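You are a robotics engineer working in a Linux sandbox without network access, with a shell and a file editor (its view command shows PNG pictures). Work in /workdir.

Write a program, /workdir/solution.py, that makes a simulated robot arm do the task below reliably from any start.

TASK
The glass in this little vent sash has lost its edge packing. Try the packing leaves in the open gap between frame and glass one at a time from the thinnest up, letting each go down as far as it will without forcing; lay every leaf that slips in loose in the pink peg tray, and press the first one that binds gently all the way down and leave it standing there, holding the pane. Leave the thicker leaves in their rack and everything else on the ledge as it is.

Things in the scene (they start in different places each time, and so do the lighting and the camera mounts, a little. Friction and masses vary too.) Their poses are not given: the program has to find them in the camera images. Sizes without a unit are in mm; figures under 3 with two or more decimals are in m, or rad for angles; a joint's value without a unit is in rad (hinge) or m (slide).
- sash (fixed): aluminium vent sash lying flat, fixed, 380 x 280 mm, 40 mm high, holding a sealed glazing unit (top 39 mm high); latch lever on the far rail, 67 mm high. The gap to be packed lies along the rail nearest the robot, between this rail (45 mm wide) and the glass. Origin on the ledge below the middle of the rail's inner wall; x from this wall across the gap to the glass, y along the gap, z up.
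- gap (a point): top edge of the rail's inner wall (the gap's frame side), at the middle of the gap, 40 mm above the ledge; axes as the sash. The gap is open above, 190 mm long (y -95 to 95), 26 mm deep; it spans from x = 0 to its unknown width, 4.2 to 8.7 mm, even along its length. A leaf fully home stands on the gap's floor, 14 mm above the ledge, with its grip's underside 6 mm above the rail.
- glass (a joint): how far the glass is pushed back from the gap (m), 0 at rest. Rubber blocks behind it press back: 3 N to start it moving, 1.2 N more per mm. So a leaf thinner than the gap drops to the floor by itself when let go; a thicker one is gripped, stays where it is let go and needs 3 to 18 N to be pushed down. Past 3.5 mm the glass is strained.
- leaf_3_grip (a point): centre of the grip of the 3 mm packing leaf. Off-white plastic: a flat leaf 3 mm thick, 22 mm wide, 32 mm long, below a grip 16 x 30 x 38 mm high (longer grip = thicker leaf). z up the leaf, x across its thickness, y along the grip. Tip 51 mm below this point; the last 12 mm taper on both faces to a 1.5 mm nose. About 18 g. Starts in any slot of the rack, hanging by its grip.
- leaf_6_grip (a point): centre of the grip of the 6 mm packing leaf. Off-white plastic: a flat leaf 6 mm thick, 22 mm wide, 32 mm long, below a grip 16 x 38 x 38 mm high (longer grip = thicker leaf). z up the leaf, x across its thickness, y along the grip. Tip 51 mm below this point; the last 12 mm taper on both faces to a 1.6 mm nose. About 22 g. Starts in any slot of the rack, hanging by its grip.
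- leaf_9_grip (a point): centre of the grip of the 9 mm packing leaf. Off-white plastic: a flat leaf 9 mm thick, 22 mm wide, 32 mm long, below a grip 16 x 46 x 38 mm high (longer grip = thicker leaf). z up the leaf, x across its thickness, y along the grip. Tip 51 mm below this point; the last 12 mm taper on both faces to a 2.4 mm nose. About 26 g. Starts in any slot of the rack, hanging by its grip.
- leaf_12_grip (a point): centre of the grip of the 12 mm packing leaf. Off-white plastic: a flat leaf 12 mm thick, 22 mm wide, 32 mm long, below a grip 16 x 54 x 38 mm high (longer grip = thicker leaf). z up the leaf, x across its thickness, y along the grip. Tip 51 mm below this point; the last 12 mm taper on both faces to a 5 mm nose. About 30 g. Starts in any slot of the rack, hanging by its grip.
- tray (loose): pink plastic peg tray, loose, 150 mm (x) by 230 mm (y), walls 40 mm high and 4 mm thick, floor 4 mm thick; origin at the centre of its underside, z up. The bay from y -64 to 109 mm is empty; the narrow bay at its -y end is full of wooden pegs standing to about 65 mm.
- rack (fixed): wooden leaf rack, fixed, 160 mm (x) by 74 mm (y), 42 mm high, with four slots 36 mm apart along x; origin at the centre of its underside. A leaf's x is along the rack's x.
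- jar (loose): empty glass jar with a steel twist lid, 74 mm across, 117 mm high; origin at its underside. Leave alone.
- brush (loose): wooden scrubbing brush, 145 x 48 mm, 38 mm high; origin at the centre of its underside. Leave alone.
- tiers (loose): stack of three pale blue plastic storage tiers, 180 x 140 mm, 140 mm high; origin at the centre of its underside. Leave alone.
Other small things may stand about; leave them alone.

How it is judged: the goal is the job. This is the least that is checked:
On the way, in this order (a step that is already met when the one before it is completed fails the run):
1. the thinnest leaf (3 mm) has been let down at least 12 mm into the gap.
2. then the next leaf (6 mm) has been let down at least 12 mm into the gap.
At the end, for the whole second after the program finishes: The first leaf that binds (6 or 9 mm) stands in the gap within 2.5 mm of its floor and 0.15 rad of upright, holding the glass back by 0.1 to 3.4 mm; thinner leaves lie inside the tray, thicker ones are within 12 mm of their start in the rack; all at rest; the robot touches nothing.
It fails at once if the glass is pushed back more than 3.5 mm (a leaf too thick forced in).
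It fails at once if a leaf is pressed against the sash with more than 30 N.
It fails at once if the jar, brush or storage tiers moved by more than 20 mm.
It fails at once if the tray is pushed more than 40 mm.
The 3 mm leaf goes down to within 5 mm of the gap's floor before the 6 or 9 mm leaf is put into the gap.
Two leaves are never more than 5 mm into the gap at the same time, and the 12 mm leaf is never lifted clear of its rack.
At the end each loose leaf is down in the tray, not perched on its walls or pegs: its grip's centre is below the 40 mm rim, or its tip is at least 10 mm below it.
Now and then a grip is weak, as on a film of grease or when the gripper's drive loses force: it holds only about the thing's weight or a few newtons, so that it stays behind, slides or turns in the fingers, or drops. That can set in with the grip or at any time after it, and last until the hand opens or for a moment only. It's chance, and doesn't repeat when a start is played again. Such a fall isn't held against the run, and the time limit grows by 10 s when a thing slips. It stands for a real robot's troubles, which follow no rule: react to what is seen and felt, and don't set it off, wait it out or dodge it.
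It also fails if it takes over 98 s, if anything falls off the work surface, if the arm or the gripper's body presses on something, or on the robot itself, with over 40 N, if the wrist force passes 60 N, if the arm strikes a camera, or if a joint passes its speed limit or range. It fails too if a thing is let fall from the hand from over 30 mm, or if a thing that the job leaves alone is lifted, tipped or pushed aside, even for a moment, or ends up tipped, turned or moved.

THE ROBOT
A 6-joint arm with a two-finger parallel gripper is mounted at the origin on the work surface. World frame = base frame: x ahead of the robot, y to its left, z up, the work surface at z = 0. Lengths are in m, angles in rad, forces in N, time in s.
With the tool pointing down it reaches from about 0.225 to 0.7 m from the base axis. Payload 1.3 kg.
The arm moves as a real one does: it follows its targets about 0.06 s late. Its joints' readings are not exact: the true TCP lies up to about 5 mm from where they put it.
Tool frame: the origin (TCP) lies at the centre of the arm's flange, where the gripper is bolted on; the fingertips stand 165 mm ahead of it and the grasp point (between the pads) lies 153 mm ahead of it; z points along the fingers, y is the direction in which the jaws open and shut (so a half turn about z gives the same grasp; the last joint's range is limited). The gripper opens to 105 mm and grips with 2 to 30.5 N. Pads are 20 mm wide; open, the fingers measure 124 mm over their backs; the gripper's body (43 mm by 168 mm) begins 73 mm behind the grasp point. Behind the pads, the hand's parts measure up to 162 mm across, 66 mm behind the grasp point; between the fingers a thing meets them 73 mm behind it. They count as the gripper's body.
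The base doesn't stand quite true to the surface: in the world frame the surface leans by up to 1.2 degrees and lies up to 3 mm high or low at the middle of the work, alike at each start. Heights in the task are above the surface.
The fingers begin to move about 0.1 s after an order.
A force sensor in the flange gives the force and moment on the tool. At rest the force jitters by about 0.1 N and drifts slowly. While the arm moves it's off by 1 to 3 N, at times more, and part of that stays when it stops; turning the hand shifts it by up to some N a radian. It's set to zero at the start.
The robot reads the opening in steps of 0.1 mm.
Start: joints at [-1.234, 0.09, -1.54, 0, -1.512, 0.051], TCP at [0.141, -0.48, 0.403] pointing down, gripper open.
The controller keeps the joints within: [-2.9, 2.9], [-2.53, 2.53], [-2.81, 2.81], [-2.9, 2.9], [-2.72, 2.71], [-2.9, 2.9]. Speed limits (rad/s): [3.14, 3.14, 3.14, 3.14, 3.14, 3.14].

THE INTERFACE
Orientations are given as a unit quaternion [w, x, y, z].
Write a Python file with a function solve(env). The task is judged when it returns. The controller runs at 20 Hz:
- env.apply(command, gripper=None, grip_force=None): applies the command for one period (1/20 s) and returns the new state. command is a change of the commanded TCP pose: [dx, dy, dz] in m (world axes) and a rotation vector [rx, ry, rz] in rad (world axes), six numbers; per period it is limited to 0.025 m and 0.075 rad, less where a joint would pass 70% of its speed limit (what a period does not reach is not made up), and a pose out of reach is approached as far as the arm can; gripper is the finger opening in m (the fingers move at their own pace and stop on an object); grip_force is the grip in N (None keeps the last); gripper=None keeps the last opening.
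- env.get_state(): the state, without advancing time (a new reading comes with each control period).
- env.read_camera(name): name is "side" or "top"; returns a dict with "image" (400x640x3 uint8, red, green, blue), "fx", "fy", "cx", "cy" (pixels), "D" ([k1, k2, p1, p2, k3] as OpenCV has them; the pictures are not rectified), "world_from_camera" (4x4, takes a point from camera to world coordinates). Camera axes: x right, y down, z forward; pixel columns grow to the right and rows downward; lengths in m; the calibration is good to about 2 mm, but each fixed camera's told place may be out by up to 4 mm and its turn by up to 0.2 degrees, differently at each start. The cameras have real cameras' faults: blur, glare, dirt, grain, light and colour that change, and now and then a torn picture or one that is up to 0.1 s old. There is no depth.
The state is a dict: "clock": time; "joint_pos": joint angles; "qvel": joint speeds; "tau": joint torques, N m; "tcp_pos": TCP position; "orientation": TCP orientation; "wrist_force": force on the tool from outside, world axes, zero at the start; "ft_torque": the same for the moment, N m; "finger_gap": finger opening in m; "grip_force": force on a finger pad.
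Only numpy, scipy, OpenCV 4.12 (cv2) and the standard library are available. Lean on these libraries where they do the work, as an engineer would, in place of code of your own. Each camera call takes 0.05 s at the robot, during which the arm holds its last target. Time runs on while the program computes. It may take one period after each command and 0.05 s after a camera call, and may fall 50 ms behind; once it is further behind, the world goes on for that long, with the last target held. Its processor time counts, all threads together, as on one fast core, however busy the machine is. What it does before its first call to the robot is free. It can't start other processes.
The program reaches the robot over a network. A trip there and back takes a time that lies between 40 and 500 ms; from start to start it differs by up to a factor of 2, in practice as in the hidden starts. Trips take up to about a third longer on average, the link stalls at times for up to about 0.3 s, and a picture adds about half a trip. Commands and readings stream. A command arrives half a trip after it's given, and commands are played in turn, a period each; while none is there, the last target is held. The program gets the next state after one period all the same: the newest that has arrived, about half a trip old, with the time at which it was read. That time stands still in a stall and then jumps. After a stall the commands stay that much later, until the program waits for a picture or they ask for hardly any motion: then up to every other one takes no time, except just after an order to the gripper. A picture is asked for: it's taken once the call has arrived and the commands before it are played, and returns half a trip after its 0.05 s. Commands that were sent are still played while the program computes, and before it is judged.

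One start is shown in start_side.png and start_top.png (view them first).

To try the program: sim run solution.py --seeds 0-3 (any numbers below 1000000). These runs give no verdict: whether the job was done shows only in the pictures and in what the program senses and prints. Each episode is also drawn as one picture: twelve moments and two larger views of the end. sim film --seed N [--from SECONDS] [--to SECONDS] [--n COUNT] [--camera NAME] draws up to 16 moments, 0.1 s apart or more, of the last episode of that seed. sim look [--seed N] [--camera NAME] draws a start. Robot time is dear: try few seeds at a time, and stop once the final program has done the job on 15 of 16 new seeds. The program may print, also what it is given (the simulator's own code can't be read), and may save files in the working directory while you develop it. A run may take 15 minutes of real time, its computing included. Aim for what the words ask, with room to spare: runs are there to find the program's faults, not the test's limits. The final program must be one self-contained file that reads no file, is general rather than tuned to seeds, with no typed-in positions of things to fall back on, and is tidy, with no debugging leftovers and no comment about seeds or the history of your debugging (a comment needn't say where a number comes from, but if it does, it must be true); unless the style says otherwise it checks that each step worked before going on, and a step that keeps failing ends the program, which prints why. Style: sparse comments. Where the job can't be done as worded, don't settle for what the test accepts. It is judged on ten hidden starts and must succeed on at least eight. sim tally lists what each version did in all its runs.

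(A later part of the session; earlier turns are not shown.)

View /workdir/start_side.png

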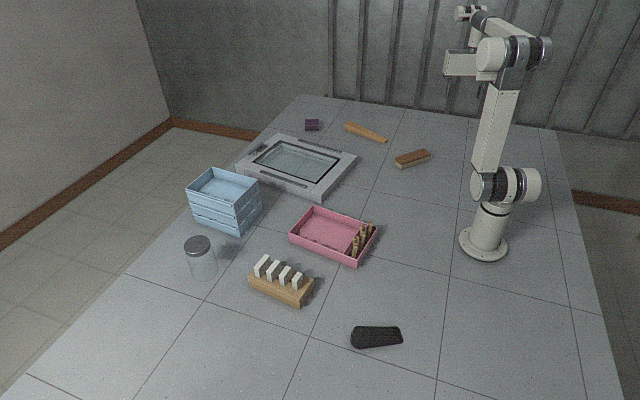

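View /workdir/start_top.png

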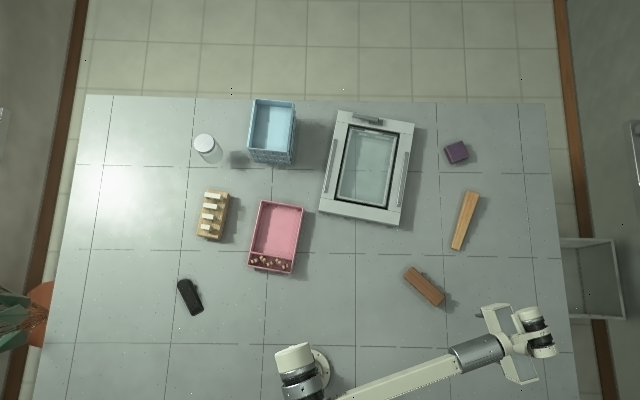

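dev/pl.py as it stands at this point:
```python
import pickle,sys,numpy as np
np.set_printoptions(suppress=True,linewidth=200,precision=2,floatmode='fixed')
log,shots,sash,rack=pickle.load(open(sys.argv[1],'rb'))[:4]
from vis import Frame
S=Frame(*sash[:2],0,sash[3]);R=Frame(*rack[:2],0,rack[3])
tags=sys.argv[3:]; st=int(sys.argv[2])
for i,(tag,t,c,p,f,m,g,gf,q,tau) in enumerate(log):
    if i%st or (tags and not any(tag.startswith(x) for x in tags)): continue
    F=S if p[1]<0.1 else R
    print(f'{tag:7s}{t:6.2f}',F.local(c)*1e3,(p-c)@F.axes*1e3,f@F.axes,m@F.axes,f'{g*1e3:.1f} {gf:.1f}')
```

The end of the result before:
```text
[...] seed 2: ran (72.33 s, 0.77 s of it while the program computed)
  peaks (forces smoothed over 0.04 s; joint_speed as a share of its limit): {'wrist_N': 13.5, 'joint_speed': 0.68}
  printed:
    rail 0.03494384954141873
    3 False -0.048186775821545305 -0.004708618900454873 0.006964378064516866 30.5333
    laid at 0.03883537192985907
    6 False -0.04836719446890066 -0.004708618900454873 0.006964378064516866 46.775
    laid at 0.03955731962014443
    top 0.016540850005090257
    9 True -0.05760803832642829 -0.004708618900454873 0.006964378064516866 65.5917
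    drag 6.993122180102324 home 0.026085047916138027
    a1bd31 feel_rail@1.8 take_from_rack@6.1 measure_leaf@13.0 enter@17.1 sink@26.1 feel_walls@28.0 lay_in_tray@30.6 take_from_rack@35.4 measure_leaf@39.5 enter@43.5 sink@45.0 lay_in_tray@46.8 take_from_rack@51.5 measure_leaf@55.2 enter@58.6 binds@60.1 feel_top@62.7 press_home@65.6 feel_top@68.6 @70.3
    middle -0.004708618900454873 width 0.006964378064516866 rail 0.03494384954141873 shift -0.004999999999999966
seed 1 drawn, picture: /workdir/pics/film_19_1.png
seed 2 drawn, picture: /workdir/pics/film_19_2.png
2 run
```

View /workdir/pics/film_19_2.png

```bash
cd /workdir/dev; python3 pl.py data/run_a1bd31.pkl 2 take_from_rack | awk '{ if ($0 ~ /rack *(8|9|10|11|12|13|37|38|39|53|54|55)\./) print }' | cut -c15-; python3 pl.py data/run_a1bd31.pkl 2 binds press_home feel_top
```

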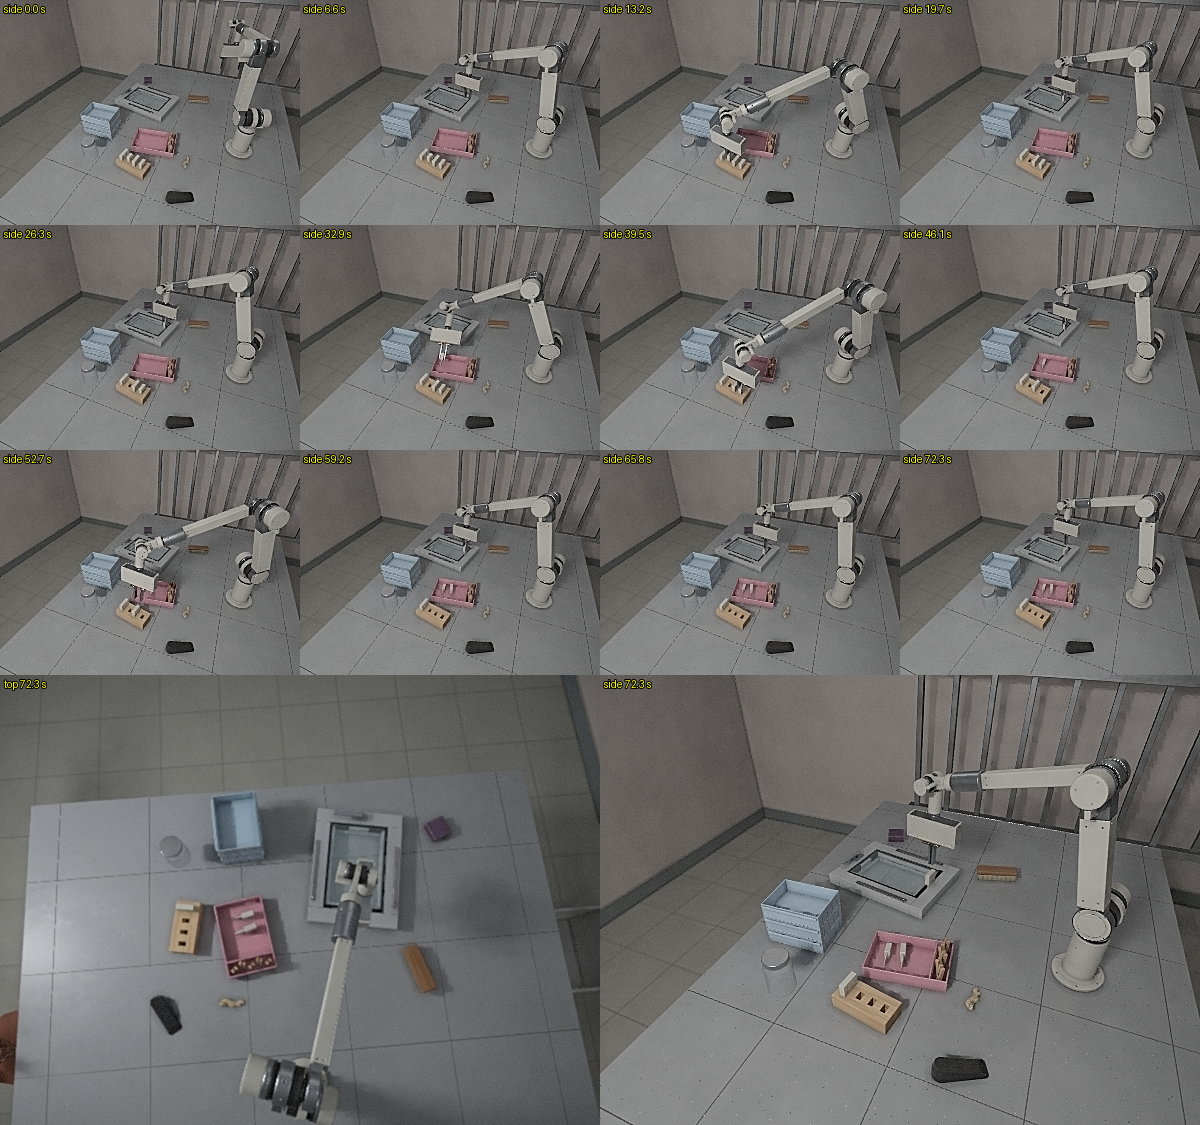

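```text
  8.09 [ 18.25  -2.14 116.82] [  0.68 -10.07  -0.80] [-0.59  0.39  0.65] [ 0.04 -0.00  0.01] 26.0 0.0
  8.18 [ 18.00  -0.00 107.50] [ 0.09 -3.43  8.08] [ 0.08 -0.03  0.36] [ 0.05 -0.03  0.02] 26.0 0.0
  8.28 [ 18.00  -0.00 102.00] [ 0.90 -0.04  7.02] [-0.34  0.18  0.05] [ 0.03 -0.01  0.02] 26.0 0.0
  8.38 [ 18.00  -0.00 102.00] [ 0.40 -0.45  0.29] [-0.23  0.01 -0.61] [-0.03  0.01  0.00] 26.0 0.0
  8.47 [ 18.00  -0.00 102.00] [ 0.45 -0.39 -0.03] [ 0.61  0.15 -0.23] [ 0.01 -0.00  0.01] 26.0 0.0
  8.58 [ 18.00  -0.00 100.50] [ 0.39 -0.38  1.42] [-0.20  0.08 -0.36] [-0.01 -0.00  0.01] 26.0 0.0
  8.68 [18.00 -0.00 97.50] [0.78 0.03 3.83] [-0.04  0.22  0.34] [ 0.01 -0.01 -0.02] 26.0 0.0
  8.79 [18.00 -0.00 94.50] [ 0.54 -0.21  3.20] [ 0.11 -0.33  0.67] [ 0.01 -0.00  0.01] 26.0 0.0
  8.89 [18.00 -0.00 91.50] [ 0.29 -0.39  2.63] [-0.37  0.27  0.20] [-0.01 -0.00 -0.01] 26.0 0.0
  8.97 [18.00 -0.00 88.50] [ 0.25 -0.44  2.93] [-0.05  0.05  0.22] [ 0.00 -0.01 -0.02] 26.0 0.0
  9.08 [18.00 -0.00 85.50] [ 0.39 -0.29  3.28] [-1.35 -0.74  5.60] [-0.18  0.11 -0.02] 26.0 2.6
  9.18 [18.00 -0.00 84.00] [1.31 0.65 4.65] [-2.41 -3.36 10.18] [-0.54  0.28 -0.04] 26.0 5.2
  9.29 [18.00 -0.00 91.10] [ 1.37  0.68 -2.47] [-1.31 -3.20 10.00] [-0.47  0.07 -0.05] 26.0 5.1
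  9.38 [ 18.33   0.00 101.03] [ -0.14  -0.11 -12.21] [-0.16  1.27  2.68] [ 0.18 -0.11  0.01] 26.0 1.3
  9.48 [ 23.00  -0.00 102.00] [-6.79 -2.08 -8.84] [-1.47  0.00 -0.62] [-0.01  0.02  0.01] 26.0 0.0
  9.58 [ 23.00  -0.00 102.00] [-1.96  0.51 -1.41] [ 0.47  0.22 -0.27] [-0.01 -0.07 -0.01] 26.0 0.0
  9.62 [ 23.00  -0.00 102.00] [-1.19  0.84 -0.44] [-0.39  0.23 -0.11] [ 0.01 -0.04  0.00] 26.0 0.0
  9.79 [ 23.00  -0.00 102.00] [-0.82  0.33 -0.26] [-0.63  0.23  0.03] [ 0.01 -0.01  0.00] 26.0 0.0
  9.88 [ 23.00  -0.00 100.50] [-0.60  0.05  1.24] [-0.28  0.31 -0.44] [ 0.00  0.01 -0.00] 26.0 0.0
  9.98 [23.00 -0.00 97.50] [-0.07  0.16  3.78] [-0.51 -0.33 -0.02] [-0.00  0.01  0.01] 26.0 0.0
 10.08 [23.00 -0.00 94.50] [0.98 0.95 4.82] [-0.14 -0.07  0.15] [0.00 0.02 0.01] 26.0 0.0
 10.18 [23.00 -0.00 91.50] [1.14 1.00 4.83] [-0.19  0.11  0.37] [ 0.00  0.02 -0.01] 26.0 0.0
 10.28 [23.00 -0.00 88.50] [0.64 0.44 3.38] [-0.04 -0.02  0.19] [-0.02  0.03  0.00] 26.0 0.0
 10.38 [23.00 -0.00 85.50] [0.56 0.34 3.38] [-1.20  0.67  5.25] [0.02 0.15 0.00] 26.0 2.0
 10.49 [23.00 -0.00 84.00] [1.43 1.14 4.84] [-2.93 -3.16 10.94] [-0.48  0.59  0.03] 26.0 5.7
 10.59 [23.00 -0.00 91.19] [ 1.26  1.03 -2.35] [-0.69  0.24  7.85] [ 0.10  0.12 -0.00] 26.0 3.9
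 10.68 [ 21.50  -0.00 101.07] [  1.05  -0.64 -11.61] [ 0.22  1.42 -0.37] [ 0.07 -0.00 -0.00] 26.0 0.0
 10.78 [ 13.32  -0.00 102.00] [ 6.92 -2.02 -6.22] [ 0.72 -0.15  0.12] [ 0.01 -0.06 -0.01] 26.0 0.0
 10.88 [ 13.00  -0.00 102.00] [ 1.34 -1.49 -1.70] [-0.97 -0.74 -0.09] [0.00 0.05 0.01] 26.0 0.0
 10.98 [ 13.00  -0.00 102.00] [ 0.38 -1.12 -1.06] [ 0.54 -0.21 -0.28] [-0.00  0.00 -0.00] 26.0 0.0
 11.08 [ 13.00  -0.00 102.00] [ 0.32 -0.96 -1.10] [ 0.45 -0.02 -0.04] [0.01 0.00 0.00] 26.0 0.0
 11.18 [13.00 -0.00 99.00] [ 0.41 -0.51  1.79] [0.43 0.15 0.17] [-0.00 -0.01  0.00] 26.0 0.0
 11.28 [13.00 -0.00 96.00] [ 0.47 -0.12  3.48] [-0.59  0.78  0.94] [-0.01  0.01 -0.01] 26.0 0.0
 11.38 [13.00 -0.00 93.00] [0.52 0.14 5.00] [-0.24 -0.34  0.13] [ 0.01 -0.01 -0.02] 26.0 0.0
 11.48 [13.00 -0.00 90.00] [0.58 0.31 5.40] [-0.08  0.28  0.49] [ 0.01 -0.00  0.01] 26.0 0.0
 11.58 [13.00 -0.00 87.00] [0.34 0.10 4.22] [ 0.27  0.50 -0.68] [-0.01 -0.01  0.00] 26.0 0.0
 11.69 [13.00 -0.00 84.00] [ 0.12 -0.10  2.84] [-0.15 -0.00  0.35] [-0.01  0.01 -0.01] 26.0 0.0
 11.78 [13.00 -0.00 81.00] [ 0.05 -0.16  2.58] [0.24 0.38 1.10] [-0.01  0.02  0.00] 26.0 0.0
 11.88 [13.00 -0.00 78.00] [ 0.03 -0.20  2.27] [0.00 0.00 0.51] [-0.01  0.01 -0.01] 26.0 0.0
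 11.98 [13.00 -0.00 75.00] [ 0.00 -0.21  2.13] [-0.44  0.67  1.03] [ 0.01  0.01 -0.02] 26.0 0.0
 12.09 [13.00 -0.00 72.00] [ 0.00 -0.22  1.83] [-0.44  0.50  0.29] [-0.01 -0.01  0.01] 26.0 0.0
 12.18 [13.00 -0.00 69.00] [-0.00 -0.23  2.03] [0.24 0.89 0.55] [-0.00  0.02 -0.01] 26.0 0.0
 12.28 [13.00 -0.00 66.00] [-0.00 -0.22  2.02] [-0.08  0.10  0.83] [-0.01  0.01 -0.01] 26.0 0.0
 12.38 [13.00 -0.00 63.00] [-0.01 -0.23  2.01] [-0.47  0.41  0.75] [ 0.00  0.00 -0.00] 26.0 0.0
 12.48 [13.00 -0.00 65.76] [-0.24 -0.46 -2.67] [0.03 0.15 0.00] [ 0.01 -0.01  0.01] 26.0 0.0
 12.58 [13.00 -0.00 65.00] [-0.39 -0.70 -1.73] [-0.07  0.39  0.70] [ 0.02 -0.03 -0.00] 26.0 0.0
 12.68 [13.00 -0.00 65.00] [-0.49 -0.78 -1.89] [-0.60 -0.17  0.51] [ 0.00 -0.02  0.00] 26.0 0.0
 12.78 [13.00 -0.00 65.00] [-0.50 -0.80 -1.91] [-0.27 -0.03  0.00] [-0.01  0.01 -0.01] 25.1 0.0
 12.88 [13.00 -0.00 65.00] [-0.46 -0.77 -1.86] [-0.40 -0.05  0.28] [0.02 0.00 0.00] 15.9 20.0
 12.98 [13.00 -0.00 65.00] [-0.49 -0.79 -1.89] [-0.44 -0.35 -0.33] [-0.01  0.02  0.00] 15.9 20.0
 37.08 [-59.00   0.00 102.00] [ 0.24 -0.13  1.80] [0.34 0.66 0.71] [0.39 0.17 0.00] 26.0 0.0
 37.18 [-59.00   0.00 102.00] [ 0.28 -0.22  0.87] [0.43 0.09 1.56] [ 0.40  0.14 -0.00] 26.0 0.0
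 37.28 [-59.00   0.00 102.00] [ 0.29 -0.18  0.83] [-0.19  0.15  0.29] [-0.01 -0.00  0.01] 26.0 0.0
 37.38 [-59.00   0.00  99.00] [0.54 0.10 3.25] [-0.42  0.70  0.47] [-0.00 -0.03 -0.00] 26.0 0.0
 37.48 [-59.00   0.00  96.00] [0.48 0.07 3.02] [-0.27 -0.41  0.50] [ 0.01 -0.00  0.02] 26.0 0.0
 37.58 [-59.00   0.00  93.00] [ 0.23 -0.25  2.29] [-0.05 -0.72  0.76] [ 0.01 -0.01  0.01] 26.0 0.0
 37.59 [-59.00   0.00  90.00] [ 0.22 -0.26  5.02] [ 0.11 -1.25  0.81] [ 0.01 -0.00  0.02] 26.0 0.0
 37.59 [-59.00   0.00  88.50] [ 0.22 -0.26  6.52] [ 0.11 -1.25  0.81] [ 0.01 -0.00  0.02] 26.0 0.0
 37.88 [-59.00   0.00  88.50] [ 0.13 -0.38  2.21] [-0.21 -0.59  0.77] [0.01 0.00 0.02] 26.0 0.0
 37.98 [-59.00   0.00  85.50] [ 0.36 -0.16  3.47] [-0.67 -0.26  0.66] [ 0.00 -0.02  0.00] 26.0 0.0
 38.08 [-59.00   0.00  82.50] [ 0.30 -0.24  4.34] [-0.21 -0.71  0.63] [0.01 0.01 0.01] 26.0 0.0
 38.18 [-59.00   0.00  79.50] [ 0.23 -0.34  4.19] [-0.24 -0.39 -0.17] [ 0.01 -0.02 -0.00] 26.0 0.0
 38.28 [-59.00   0.00  76.50] [ 0.16 -0.42  4.00] [-1.02 -1.50 -0.01] [ 0.01 -0.01  0.01] 26.0 0.0
 38.39 [-59.00   0.00  73.50] [ 0.17 -0.42  3.73] [-0.50 -0.37  0.28] [ 0.01 -0.02 -0.00] 26.0 0.0
 38.48 [-59.00   0.00  70.50] [ 0.17 -0.40  4.00] [-0.45 -0.36 -0.69] [ 0.00 -0.02  0.01] 26.0 0.0
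 38.58 [-59.00   0.00  67.50] [ 0.17 -0.41  4.01] [-0.33 -0.21  0.74] [ 0.00 -0.01 -0.01] 26.0 0.0
 38.67 [-59.00   0.00  64.50] [ 0.17 -0.40  4.26] [-0.78 -0.55  0.30] [ 0.01 -0.01 -0.01] 26.0 0.0
 38.79 [-59.00   0.00  68.76] [ 0.18 -0.40 -3.49] [-0.53 -0.02  0.14] [ 0.00 -0.00  0.00] 26.0 0.0
 38.88 [-59.00   0.00  65.00] [-0.09 -0.72 -1.87] [-0.84 -0.57 -0.64] [ 0.00 -0.00  0.00] 26.0 0.0
 38.98 [-59.00   0.00  65.00] [-0.71 -1.49 -1.52] [-0.06 -0.24  0.04] [ 0.02 -0.01 -0.02] 26.0 0.0
 39.09 [-59.00   0.00  65.00] [-0.39 -1.11 -1.62] [ 0.16  0.05 -0.41] [ 0.01 -0.01  0.00] 26.0 0.0
 39.19 [-59.00   0.00  65.00] [-0.34 -1.03 -1.58] [-0.00  0.33  0.08] [-0.01 -0.02  0.00] 26.0 0.0
 39.28 [-59.00   0.00  65.00] [-0.32 -1.00 -1.55] [-0.25 -0.07 -0.19] [ 0.01 -0.04 -0.00] 21.1 0.0
 39.39 [-59.00   0.00  65.00] [-0.38 -0.92 -1.57] [-0.28 -0.10  0.17] [ 0.00 -0.02  0.00] 15.9 20.0
 53.08 [-23.00   0.00 102.00] [ 0.97 -0.23  7.78] [ 0.99 -1.02  1.12] [0.42 0.12 0.01] 26.0 0.0
 53.18 [-23.00   0.00 102.00] [ 0.45 -0.90  1.40] [-0.03 -0.50  1.16] [0.39 0.17 0.02] 26.0 0.0
 53.28 [-23.00   0.00 102.00] [ 0.62 -0.81  1.10] [-0.03 -0.77  1.32] [0.41 0.16 0.01] 26.0 0.0
 53.38 [-23.00   0.00 100.50] [ 0.60 -0.82  2.19] [-0.21  0.34 -0.19] [-0.00 -0.00 -0.01] 26.0 0.0
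 53.49 [-23.00   0.00  97.50] [ 1.04 -0.30  3.74] [ 0.18 -0.19 -0.13] [-0.00 -0.02 -0.01] 26.0 0.0
 53.58 [-23.00   0.00  94.50] [ 0.74 -0.27  3.44] [-0.63  0.35  0.33] [-0.00 -0.00 -0.00] 26.0 0.0
 53.68 [-23.00   0.00  91.50] [ 0.34 -0.35  2.81] [-0.03  0.44  0.41] [ 0.00  0.01 -0.02] 26.0 0.0
 53.79 [-23.00   0.00  88.50] [ 0.16 -0.31  2.36] [ 0.46  0.72 -0.56] [-0.01 -0.01 -0.00] 26.0 0.0
 53.87 [-23.00   0.00  85.50] [ 0.10 -0.28  3.06] [ 0.17 -0.16  0.27] [ 0.01 -0.00 -0.00] 26.0 0.0
 53.98 [-23.00   0.00  82.50] [ 0.06 -0.25  2.81] [-0.40 -0.50  0.35] [-0.00 -0.00 -0.01] 26.0 0.0
 54.08 [-23.00   0.00  79.50] [ 0.04 -0.25  2.78] [-0.41 -0.02  0.30] [ 0.00 -0.01 -0.01] 26.0 0.0
 54.19 [-23.00   0.00  76.50] [ 0.02 -0.25  2.27] [-0.81  0.21 -0.06] [-0.00  0.01 -0.01] 26.0 0.0
 54.27 [-23.00   0.00  73.50] [ 0.02 -0.26  2.77] [-0.55  0.03  0.51] [ 0.02  0.01 -0.01] 26.0 0.0
 54.38 [-23.00   0.00  70.50] [ 0.02 -0.24  2.52] [-0.22 -0.29 -0.02] [ 0.03 -0.00 -0.01] 26.0 0.0
 54.49 [-23.00   0.00  67.50] [ 0.02 -0.25  2.27] [-0.36 -0.15 -0.09] [-0.01 -0.00  0.01] 26.0 0.0
 54.59 [-23.00   0.00  64.50] [ 0.01 -0.25  2.27] [-0.14 -0.95  0.30] [ 0.01 -0.01 -0.00] 26.0 0.0
 54.68 [-23.00   0.00  66.76] [-0.22 -0.51 -2.29] [-0.21 -0.29 -1.01] [-0.02  0.02  0.01] 26.0 0.0
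 54.78 [-23.00   0.00  65.00] [-0.36 -0.75 -0.23] [-0.58  0.30  0.30] [ 0.02 -0.02  0.00] 26.0 0.0
 54.88 [-23.00   0.00  65.00] [-0.07 -0.42 -0.33] [-0.20 -0.14  0.15] [ 0.02  0.00 -0.01] 26.0 0.0
 54.98 [-23.00   0.00  65.00] [-0.06 -0.42 -0.39] [-0.54 -0.45 -0.04] [-0.01  0.01 -0.01] 26.0 0.0
 55.08 [-23.00   0.00  65.00] [-0.03 -0.37 -0.36] [-0.12 -0.53 -0.42] [-0.01 -0.00 -0.00] 15.9 20.0
 55.19 [-23.00   0.00  65.00] [-0.03 -0.36 -0.37] [-0.00 -0.41 -0.10] [ 0.00  0.01 -0.02] 15.9 20.0
binds   60.18 [-4.71 -0.00 87.14] [ 0.22 -0.32 -1.44] [ 0.18 -0.05  0.43] [-0.01  0.00  0.00] 15.9 20.0
binds   60.29 [-4.71 -0.00 86.34] [-0.00 -0.29 -0.60] [ 0.20 -0.76  0.59] [-0.00 -0.02  0.01] 15.9 20.0
binds   60.38 [-4.71 -0.00 85.54] [-0.06 -0.28  0.13] [ 0.02 -0.43  0.42] [-0.00  0.03  0.01] 15.9 20.0
binds   60.48 [-4.71 -0.00 84.74] [ 0.16 -0.31  0.89] [ 0.19 -0.16  0.74] [ 0.01  0.00 -0.01] 15.9 20.0
binds   60.58 [-4.71 -0.00 83.94] [ 0.26 -0.32  1.17] [ 0.57 -0.37  0.46] [-0.00  0.00  0.01] 15.9 20.0
binds   60.69 [-4.71 -0.00 83.14] [ 0.12 -0.30  0.69] [0.10 0.03 0.45] [-0.01  0.01  0.00] 15.9 20.0
binds   60.78 [-4.71 -0.00 82.34] [ 0.19 -0.31  0.96] [-0.45 -0.51  2.04] [ 0.00  0.19 -0.01] 15.9 20.0
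binds   60.88 [-4.75 -0.00 81.54] [ 0.31 -0.35  1.47] [-1.95 -0.07  4.96] [0.02 0.43 0.01] 15.9 20.0
binds   60.99 [-4.96  0.00 80.74] [ 0.63 -0.38  1.55] [-2.32  0.11  5.71] [-0.02  0.49 -0.00] 15.9 20.0
binds   61.08 [-5.25  0.00 79.94] [ 1.00 -0.38  1.77] [-2.11 -0.34  6.54] [-0.01  0.44  0.01] 15.9 20.0
binds   61.18 [-5.52  0.00 79.14] [ 1.33 -0.39  2.16] [-1.76 -0.70  7.16] [-0.01  0.43  0.02] 15.9 20.0
binds   61.28 [-5.78  0.00 78.34] [ 1.64 -0.40  2.53] [-1.40  0.00  7.96] [-0.01  0.43  0.01] 15.9 20.0
binds   61.38 [-6.03 -0.00 77.54] [ 1.94 -0.40  2.98] [-1.76 -0.01  9.12] [0.01 0.47 0.01] 15.9 20.0
binds   61.48 [-6.30  0.00 76.74] [ 2.24 -0.41  3.17] [-0.64 -0.26  8.15] [-0.01  0.32  0.01] 15.9 20.0
binds   61.58 [-6.52  0.00 75.94] [ 2.46 -0.41  3.42] [-0.84 -0.29  7.93] [-0.03  0.23  0.02] 15.9 20.0
binds   61.68 [-6.66  0.00 75.14] [ 2.58 -0.39  3.55] [-0.29 -0.27  6.42] [-0.03  0.12  0.02] 15.9 20.0
binds   61.78 [-6.76  0.00 74.42] [ 2.68 -0.39  3.19] [-0.08 -0.02  7.09] [-0.04 -0.03  0.02] 15.9 20.0
binds   61.88 [-6.76  0.00 74.00] [ 2.69 -0.40  2.99] [ 0.25 -0.08  7.26] [-0.02 -0.04  0.03] 15.9 20.0
binds   61.98 [-6.76  0.00 73.60] [ 2.70 -0.40  2.94] [ 0.48 -0.10  6.71] [-0.03 -0.05  0.05] 15.9 20.0
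binds   62.09 [-6.76  0.00 76.54] [ 2.70 -0.39 -0.46] [ 0.46 -0.07  6.45] [-0.03 -0.15  0.05] 15.9 20.0
binds   62.18 [-6.76  0.00 76.54] [ 2.58 -0.38 -0.41] [ 4.70 -0.54  3.05] [-0.15 -0.91  0.06] 15.9 20.0
binds   62.24 [-6.76  0.00 76.54] [ 2.53 -0.37 -0.39] [ 6.36 -0.55  1.70] [-0.19 -1.27  0.04] 15.9 20.0
binds   62.38 [-6.76  0.00 76.54] [ 2.52 -0.35 -0.39] [ 6.74 -0.62  1.84] [-0.19 -1.29  0.06] 15.9 20.0
binds   62.48 [-6.76  0.00 76.54] [ 0.14  0.01 -1.24] [-0.20 -0.26  0.68] [0.00 0.06 0.01] 22.2 0.0
binds   62.58 [-6.76  0.00 76.54] [-1.02  0.16 -2.19] [-0.09 -0.27  0.81] [-0.01  0.01  0.01] 32.5 0.0
feel_top 62.68 [-6.76  0.00 76.54] [-1.09  0.18 -2.24] [ 0.25 -0.45  0.85] [0.00 0.01 0.00] 33.8 0.0
feel_top 62.78 [-6.76  0.00 85.68] [ -1.63   0.26 -11.37] [ 0.74 -0.21  0.21] [ 0.00 -0.01  0.00] 33.9 0.0
feel_top 62.87 [ -6.76   0.00 105.41] [ -4.96   0.75 -27.43] [ 1.21  0.48 -1.74] [0.00 0.01 0.02] 34.0 0.0
feel_top 62.98 [ -6.76   0.00 119.10] [ -4.09   0.60 -18.65] [-0.67  1.63  0.40] [-0.01 -0.04 -0.01] 34.0 0.0
feel_top 63.08 [ -6.76   0.00 119.94] [-1.75  0.28 -4.91] [ 0.38 -0.02  1.95] [-0.02 -0.02  0.02] 34.0 0.0
feel_top 63.18 [ -6.76   0.00 119.94] [-1.29  0.20 -2.31] [-0.03  0.03 -0.43] [-0.00  0.01 -0.00] 34.0 0.0
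feel_top 63.28 [ -6.76   0.00 119.94] [-1.26  0.20 -2.26] [-0.00  0.02  0.25] [-0.01 -0.02  0.00] 34.0 0.0
feel_top 63.39 [ -6.76   0.00 119.94] [-1.11  0.18 -2.10] [ 0.43 -0.34 -0.05] [-0.01  0.00  0.02] 34.0 0.0
feel_top 63.49 [ -6.76   0.00 119.94] [-0.71  0.12 -1.66] [ 0.42 -0.23  0.48] [-0.00 -0.01  0.01] 34.0 0.0
feel_top 63.58 [ -6.76   0.00 119.94] [-0.44  0.08 -1.25] [ 0.86 -0.38  0.28] [-0.01  0.00  0.01] 34.0 0.0
feel_top 63.69 [ -6.76   0.00 119.94] [-0.15  0.04 -0.64] [ 0.44 -0.59  0.67] [ 0.00 -0.01  0.01] 19.9 0.0
feel_top 63.78 [ -6.76   0.00 119.94] [-0.06  0.05 -0.46] [ 0.42 -0.22 -0.07] [ 0.02 -0.01  0.01] 3.9 0.0
feel_top 63.88 [ -6.76   0.00 119.94] [-0.01  0.06 -0.38] [ 0.40 -0.42  0.27] [ 0.01 -0.00  0.01] 0.4 0.0
feel_top 63.98 [ -6.76   0.00 119.24] [0.02 0.07 0.36] [-0.30  0.20  0.15] [-0.01  0.00 -0.01] 0.4 0.0
feel_top 64.08 [ -6.76   0.00 117.84] [0.03 0.06 1.77] [-0.41  0.04 -0.01] [-0.01 -0.00 -0.01] 0.4 0.0
feel_top 64.17 [ -6.76   0.00 116.44] [ 0.74 -0.12  3.16] [-0.52  0.21  0.15] [ 0.00 -0.01  0.00] 0.4 0.0
feel_top 64.28 [ -6.76   0.00 115.04] [ 1.69 -0.42  4.56] [-0.36  0.35  0.09] [-0.02  0.01 -0.01] 0.4 0.0
feel_top 64.39 [ -6.76   0.00 113.64] [ 2.14 -0.54  5.45] [-0.27  0.12  0.39] [-0.00 -0.00 -0.01] 0.4 0.0
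feel_top 64.48 [ -6.76   0.00 112.24] [ 1.60 -0.49  4.75] [0.16 0.33 0.75] [-0.01  0.02 -0.01] 0.4 0.0
feel_top 64.59 [ -6.76   0.00 110.84] [ 0.83 -0.38  3.03] [-0.28  0.28  0.63] [-0.02  0.00 -0.02] 0.4 0.0
feel_top 64.68 [ -6.76   0.00 109.44] [ 0.45 -0.35  2.24] [0.10 0.12 0.84] [-0.01  0.02 -0.02] 0.4 0.0
feel_top 64.79 [ -6.76   0.00 108.04] [ 0.23 -0.30  1.54] [0.09 0.35 1.07] [-0.00  0.03 -0.00] 0.4 0.0
feel_top 64.88 [ -6.76   0.00 106.64] [ 0.14 -0.29  1.54] [0.22 0.25 1.28] [-0.01  0.01 -0.00] 0.4 0.0
feel_top 64.99 [ -6.76   0.00 105.24] [ 0.08 -0.28  1.14] [-0.24  0.41  0.36] [-0.01  0.01 -0.02] 0.4 0.0
feel_top 65.08 [ -6.76   0.00 103.84] [ 0.06 -0.27  1.21] [-0.00  0.80  0.72] [-0.01  0.01 -0.01] 0.4 0.0
feel_top 65.19 [ -6.76   0.00 102.44] [ 0.03 -0.27  1.04] [-0.81  0.94  0.03] [-0.02  0.02 -0.02] 0.4 0.0
feel_top 65.28 [ -6.76   0.00 101.04] [ 0.03 -0.26  1.15] [-0.68  0.59  0.60] [-0.01 -0.00 -0.01] 0.4 0.0
feel_top 65.38 [-6.76  0.00 99.64] [ 0.03 -0.27  1.15] [-0.76 -0.28  0.89] [-0.00  0.01 -0.00] 0.4 0.0
feel_top 65.48 [-6.76  0.00 98.24] [ 0.60 -0.34  2.09] [-1.35  0.70  3.99] [ 0.11  0.07 -0.00] 0.4 1.9
feel_top 65.59 [-6.76  0.00 98.24] [ 1.30 -0.44  2.02] [-1.23  0.66  6.83] [0.14 0.15 0.01] 0.4 3.1
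press_home 65.68 [ -6.79   0.00 100.05] [ 1.39 -0.44  0.22] [-1.36  0.78  7.26] [ 0.14  0.16 -0.01] 0.4 3.3
press_home 65.78 [-6.86  0.00 99.35] [ 1.14 -0.40  0.87] [-1.28  0.82  6.08] [0.11 0.14 0.02] 0.4 3.0
press_home 65.88 [-6.92  0.00 98.65] [ 1.21 -0.41  1.59] [-1.42  0.71  5.89] [ 0.13  0.13 -0.01] 0.4 3.0
press_home 65.98 [-6.97  0.00 97.95] [ 1.36 -0.42  2.27] [-1.01  1.13  5.89] [ 0.12  0.17 -0.01] 0.4 3.1
press_home 66.08 [-7.03  0.00 97.25] [ 1.79 -0.48  2.98] [-0.92  0.83  6.02] [ 0.13  0.17 -0.01] 0.4 3.2
press_home 66.18 [-7.11  0.00 96.55] [ 2.05 -0.50  3.48] [-0.86  0.61  7.03] [ 0.11  0.17 -0.00] 0.4 3.3
press_home 66.28 [-7.18  0.00 95.85] [ 2.15 -0.51  3.80] [-0.96  1.07  7.01] [ 0.09  0.18 -0.01] 0.4 3.5
press_home 66.38 [-7.27  0.00 95.15] [ 2.14 -0.50  3.78] [-0.95  0.65  7.28] [ 0.08  0.20 -0.00] 0.4 3.3
press_home 66.48 [-7.36  0.00 94.45] [ 1.96 -0.47  3.42] [-1.52  0.10  6.76] [0.04 0.22 0.00] 0.4 3.2
press_home 66.58 [-7.47  0.00 93.75] [ 1.92 -0.45  3.34] [-1.19  0.57  6.98] [0.04 0.22 0.01] 0.4 3.2
press_home 66.68 [-7.58  0.00 93.05] [ 1.90 -0.43  3.30] [-1.36  0.72  6.39] [ 0.02  0.22 -0.01] 0.4 3.2
press_home 66.78 [-7.69  0.00 92.35] [ 1.90 -0.41  3.35] [-1.34  0.67  6.99] [ 0.02  0.21 -0.01] 0.4 3.2
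press_home 66.88 [-7.79  0.00 91.65] [ 1.92 -0.41  3.29] [-1.46  0.41  6.47] [-0.01  0.21  0.01] 0.4 3.2
press_home 66.98 [-7.90  0.00 90.95] [ 1.96 -0.41  3.33] [-1.71  0.53  6.62] [-0.01  0.19 -0.01] 0.4 3.2
press_home 67.08 [-7.99  0.00 90.25] [ 1.97 -0.49  3.36] [-1.20  0.48  6.72] [-0.01  0.17 -0.01] 0.4 3.2
press_home 67.18 [-8.04  0.00 93.61] [ 1.96 -0.54 -0.67] [-0.87  0.51  7.19] [ 0.01  0.19 -0.00] 0.4 3.2
press_home 67.28 [-8.12  0.00 93.11] [ 1.54 -0.48 -0.38] [1.52 0.34 4.58] [-0.09 -0.25 -0.01] 0.4 2.1
press_home 67.38 [-8.10  0.00 92.61] [ 1.26 -0.45  0.13] [1.77 0.56 4.23] [-0.10 -0.31 -0.02] 0.4 1.9
press_home 67.48 [-7.93  0.00 92.11] [ 1.09 -0.45  0.64] [1.68 0.14 4.47] [-0.09 -0.30 -0.02] 0.4 1.9
press_home 67.59 [-7.77  0.00 91.61] [ 0.93 -0.45  1.14] [1.47 0.24 4.13] [-0.10 -0.32 -0.02] 0.4 1.9
press_home 67.68 [-7.60  0.00 91.11] [ 0.75 -0.45  1.63] [1.65 0.13 4.32] [-0.11 -0.30 -0.02] 0.4 1.9
press_home 67.79 [-7.43  0.00 90.61] [ 0.60 -0.45  2.11] [1.61 0.31 6.17] [-0.08 -0.31 -0.00] 0.4 2.9
press_home 67.88 [-7.26  0.00 90.11] [ 0.60 -0.49  2.55] [1.06 0.53 8.94] [-0.07 -0.27 -0.01] 0.4 4.0
press_home 67.98 [-7.11  0.00 89.61] [ 0.57 -0.51  2.71] [0.81 0.15 8.41] [-0.05 -0.23 -0.02] 0.4 4.0
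press_home 68.09 [-7.00  0.00 89.11] [ 0.53 -0.50  2.62] [0.90 0.63 9.05] [-0.04 -0.19 -0.01] 0.4 4.0
press_home 68.18 [-6.91  0.00 88.61] [ 0.52 -0.52  2.65] [0.81 0.37 8.49] [-0.05 -0.15 -0.02] 0.4 3.9
press_home 68.28 [-6.85  0.00 88.11] [ 0.55 -0.53  2.72] [0.45 0.00 9.44] [-0.03 -0.06 -0.01] 0.4 4.4
press_home 68.39 [-6.83  0.00 87.61] [ 0.62 -0.56  3.13] [-0.77  0.39 11.10] [-0.02  0.12 -0.00] 0.4 5.3
press_home 68.48 [-6.85  0.00 87.36] [ 0.72 -0.58  3.32] [-1.46  0.16 11.82] [-0.01  0.25 -0.02] 0.4 5.6
feel_top 68.58 [-6.88  0.00 90.74] [ 0.80 -0.59 -0.11] [-1.49  0.45 12.40] [ 0.00  0.30 -0.01] 0.4 5.9
feel_top 68.68 [-6.88  0.00 96.37] [ 0.44 -0.54 -5.69] [ 1.72 -0.33  9.41] [-0.15 -0.40 -0.02] 0.4 4.2
feel_top 68.78 [-6.88  0.00 96.94] [-1.90 -0.14 -5.99] [0.76 0.18 2.26] [-0.08 -0.34 -0.01] 0.4 1.3
feel_top 68.89 [-6.88  0.00 96.94] [-3.23  0.04 -5.98] [ 0.72 -0.26  1.29] [-0.03 -0.07 -0.00] 0.4 0.5
feel_top 68.98 [-6.88  0.00 96.94] [-3.30  0.06 -5.56] [ 0.50 -0.23  0.41] [-0.01 -0.00  0.00] 0.4 0.0
feel_top 69.08 [-6.88  0.00 96.94] [-2.88 -0.00 -4.43] [-0.18  0.14  0.12] [-0.01  0.00 -0.02] 0.4 0.0
feel_top 69.18 [-6.88  0.00 96.94] [-1.82 -0.16 -2.76] [-0.46  0.57 -0.29] [-0.01 -0.01 -0.01] 0.4 0.0
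feel_top 69.28 [-6.88  0.00 96.94] [-1.02 -0.27 -1.56] [-0.64  0.56  0.64] [-0.01  0.01  0.00] 0.4 0.0
feel_top 69.38 [-6.88  0.00 96.94] [-0.63 -0.33 -0.99] [-0.86  0.38  0.49] [-0.01  0.01  0.01] 0.4 0.0
feel_top 69.48 [-6.88  0.00 96.94] [-0.39 -0.36 -0.64] [-0.37 -0.44 -0.18] [-0.01 -0.02 -0.01] 0.4 0.0
feel_top 69.59 [-6.88  0.00 95.54] [-0.33 -0.38  0.82] [-0.23 -0.52 -0.38] [ 0.02  0.01 -0.01] 0.4 0.0
feel_top 69.67 [-6.88  0.00 94.14] [ 0.31 -0.48  2.22] [-0.18 -0.36  0.05] [ 0.01 -0.01 -0.01] 0.4 0.0
feel_top 69.78 [-6.88  0.00 92.74] [ 1.34 -0.62  3.64] [ 0.24 -0.48  0.01] [-0.00  0.00  0.00] 0.4 0.0
feel_top 69.88 [-6.88  0.00 91.34] [ 2.07 -0.74  5.04] [ 0.19 -0.06 -0.65] [ 0.00 -0.00  0.01] 0.4 0.0
feel_top 69.98 [-6.88  0.00 89.94] [ 2.17 -0.74  4.85] [ 0.62 -0.74 -0.31] [ 0.01  0.00 -0.00] 0.4 0.0
feel_top 70.08 [-6.88  0.00 88.54] [ 1.24 -0.61  3.19] [ 0.40  0.04 -0.16] [ 0.00  0.01 -0.01] 0.4 0.0
feel_top 70.18 [-6.88  0.00 87.14] [ 1.37 -0.65  3.66] [-1.29  0.61  7.41] [ 0.04  0.34 -0.01] 0.4 3.5
```

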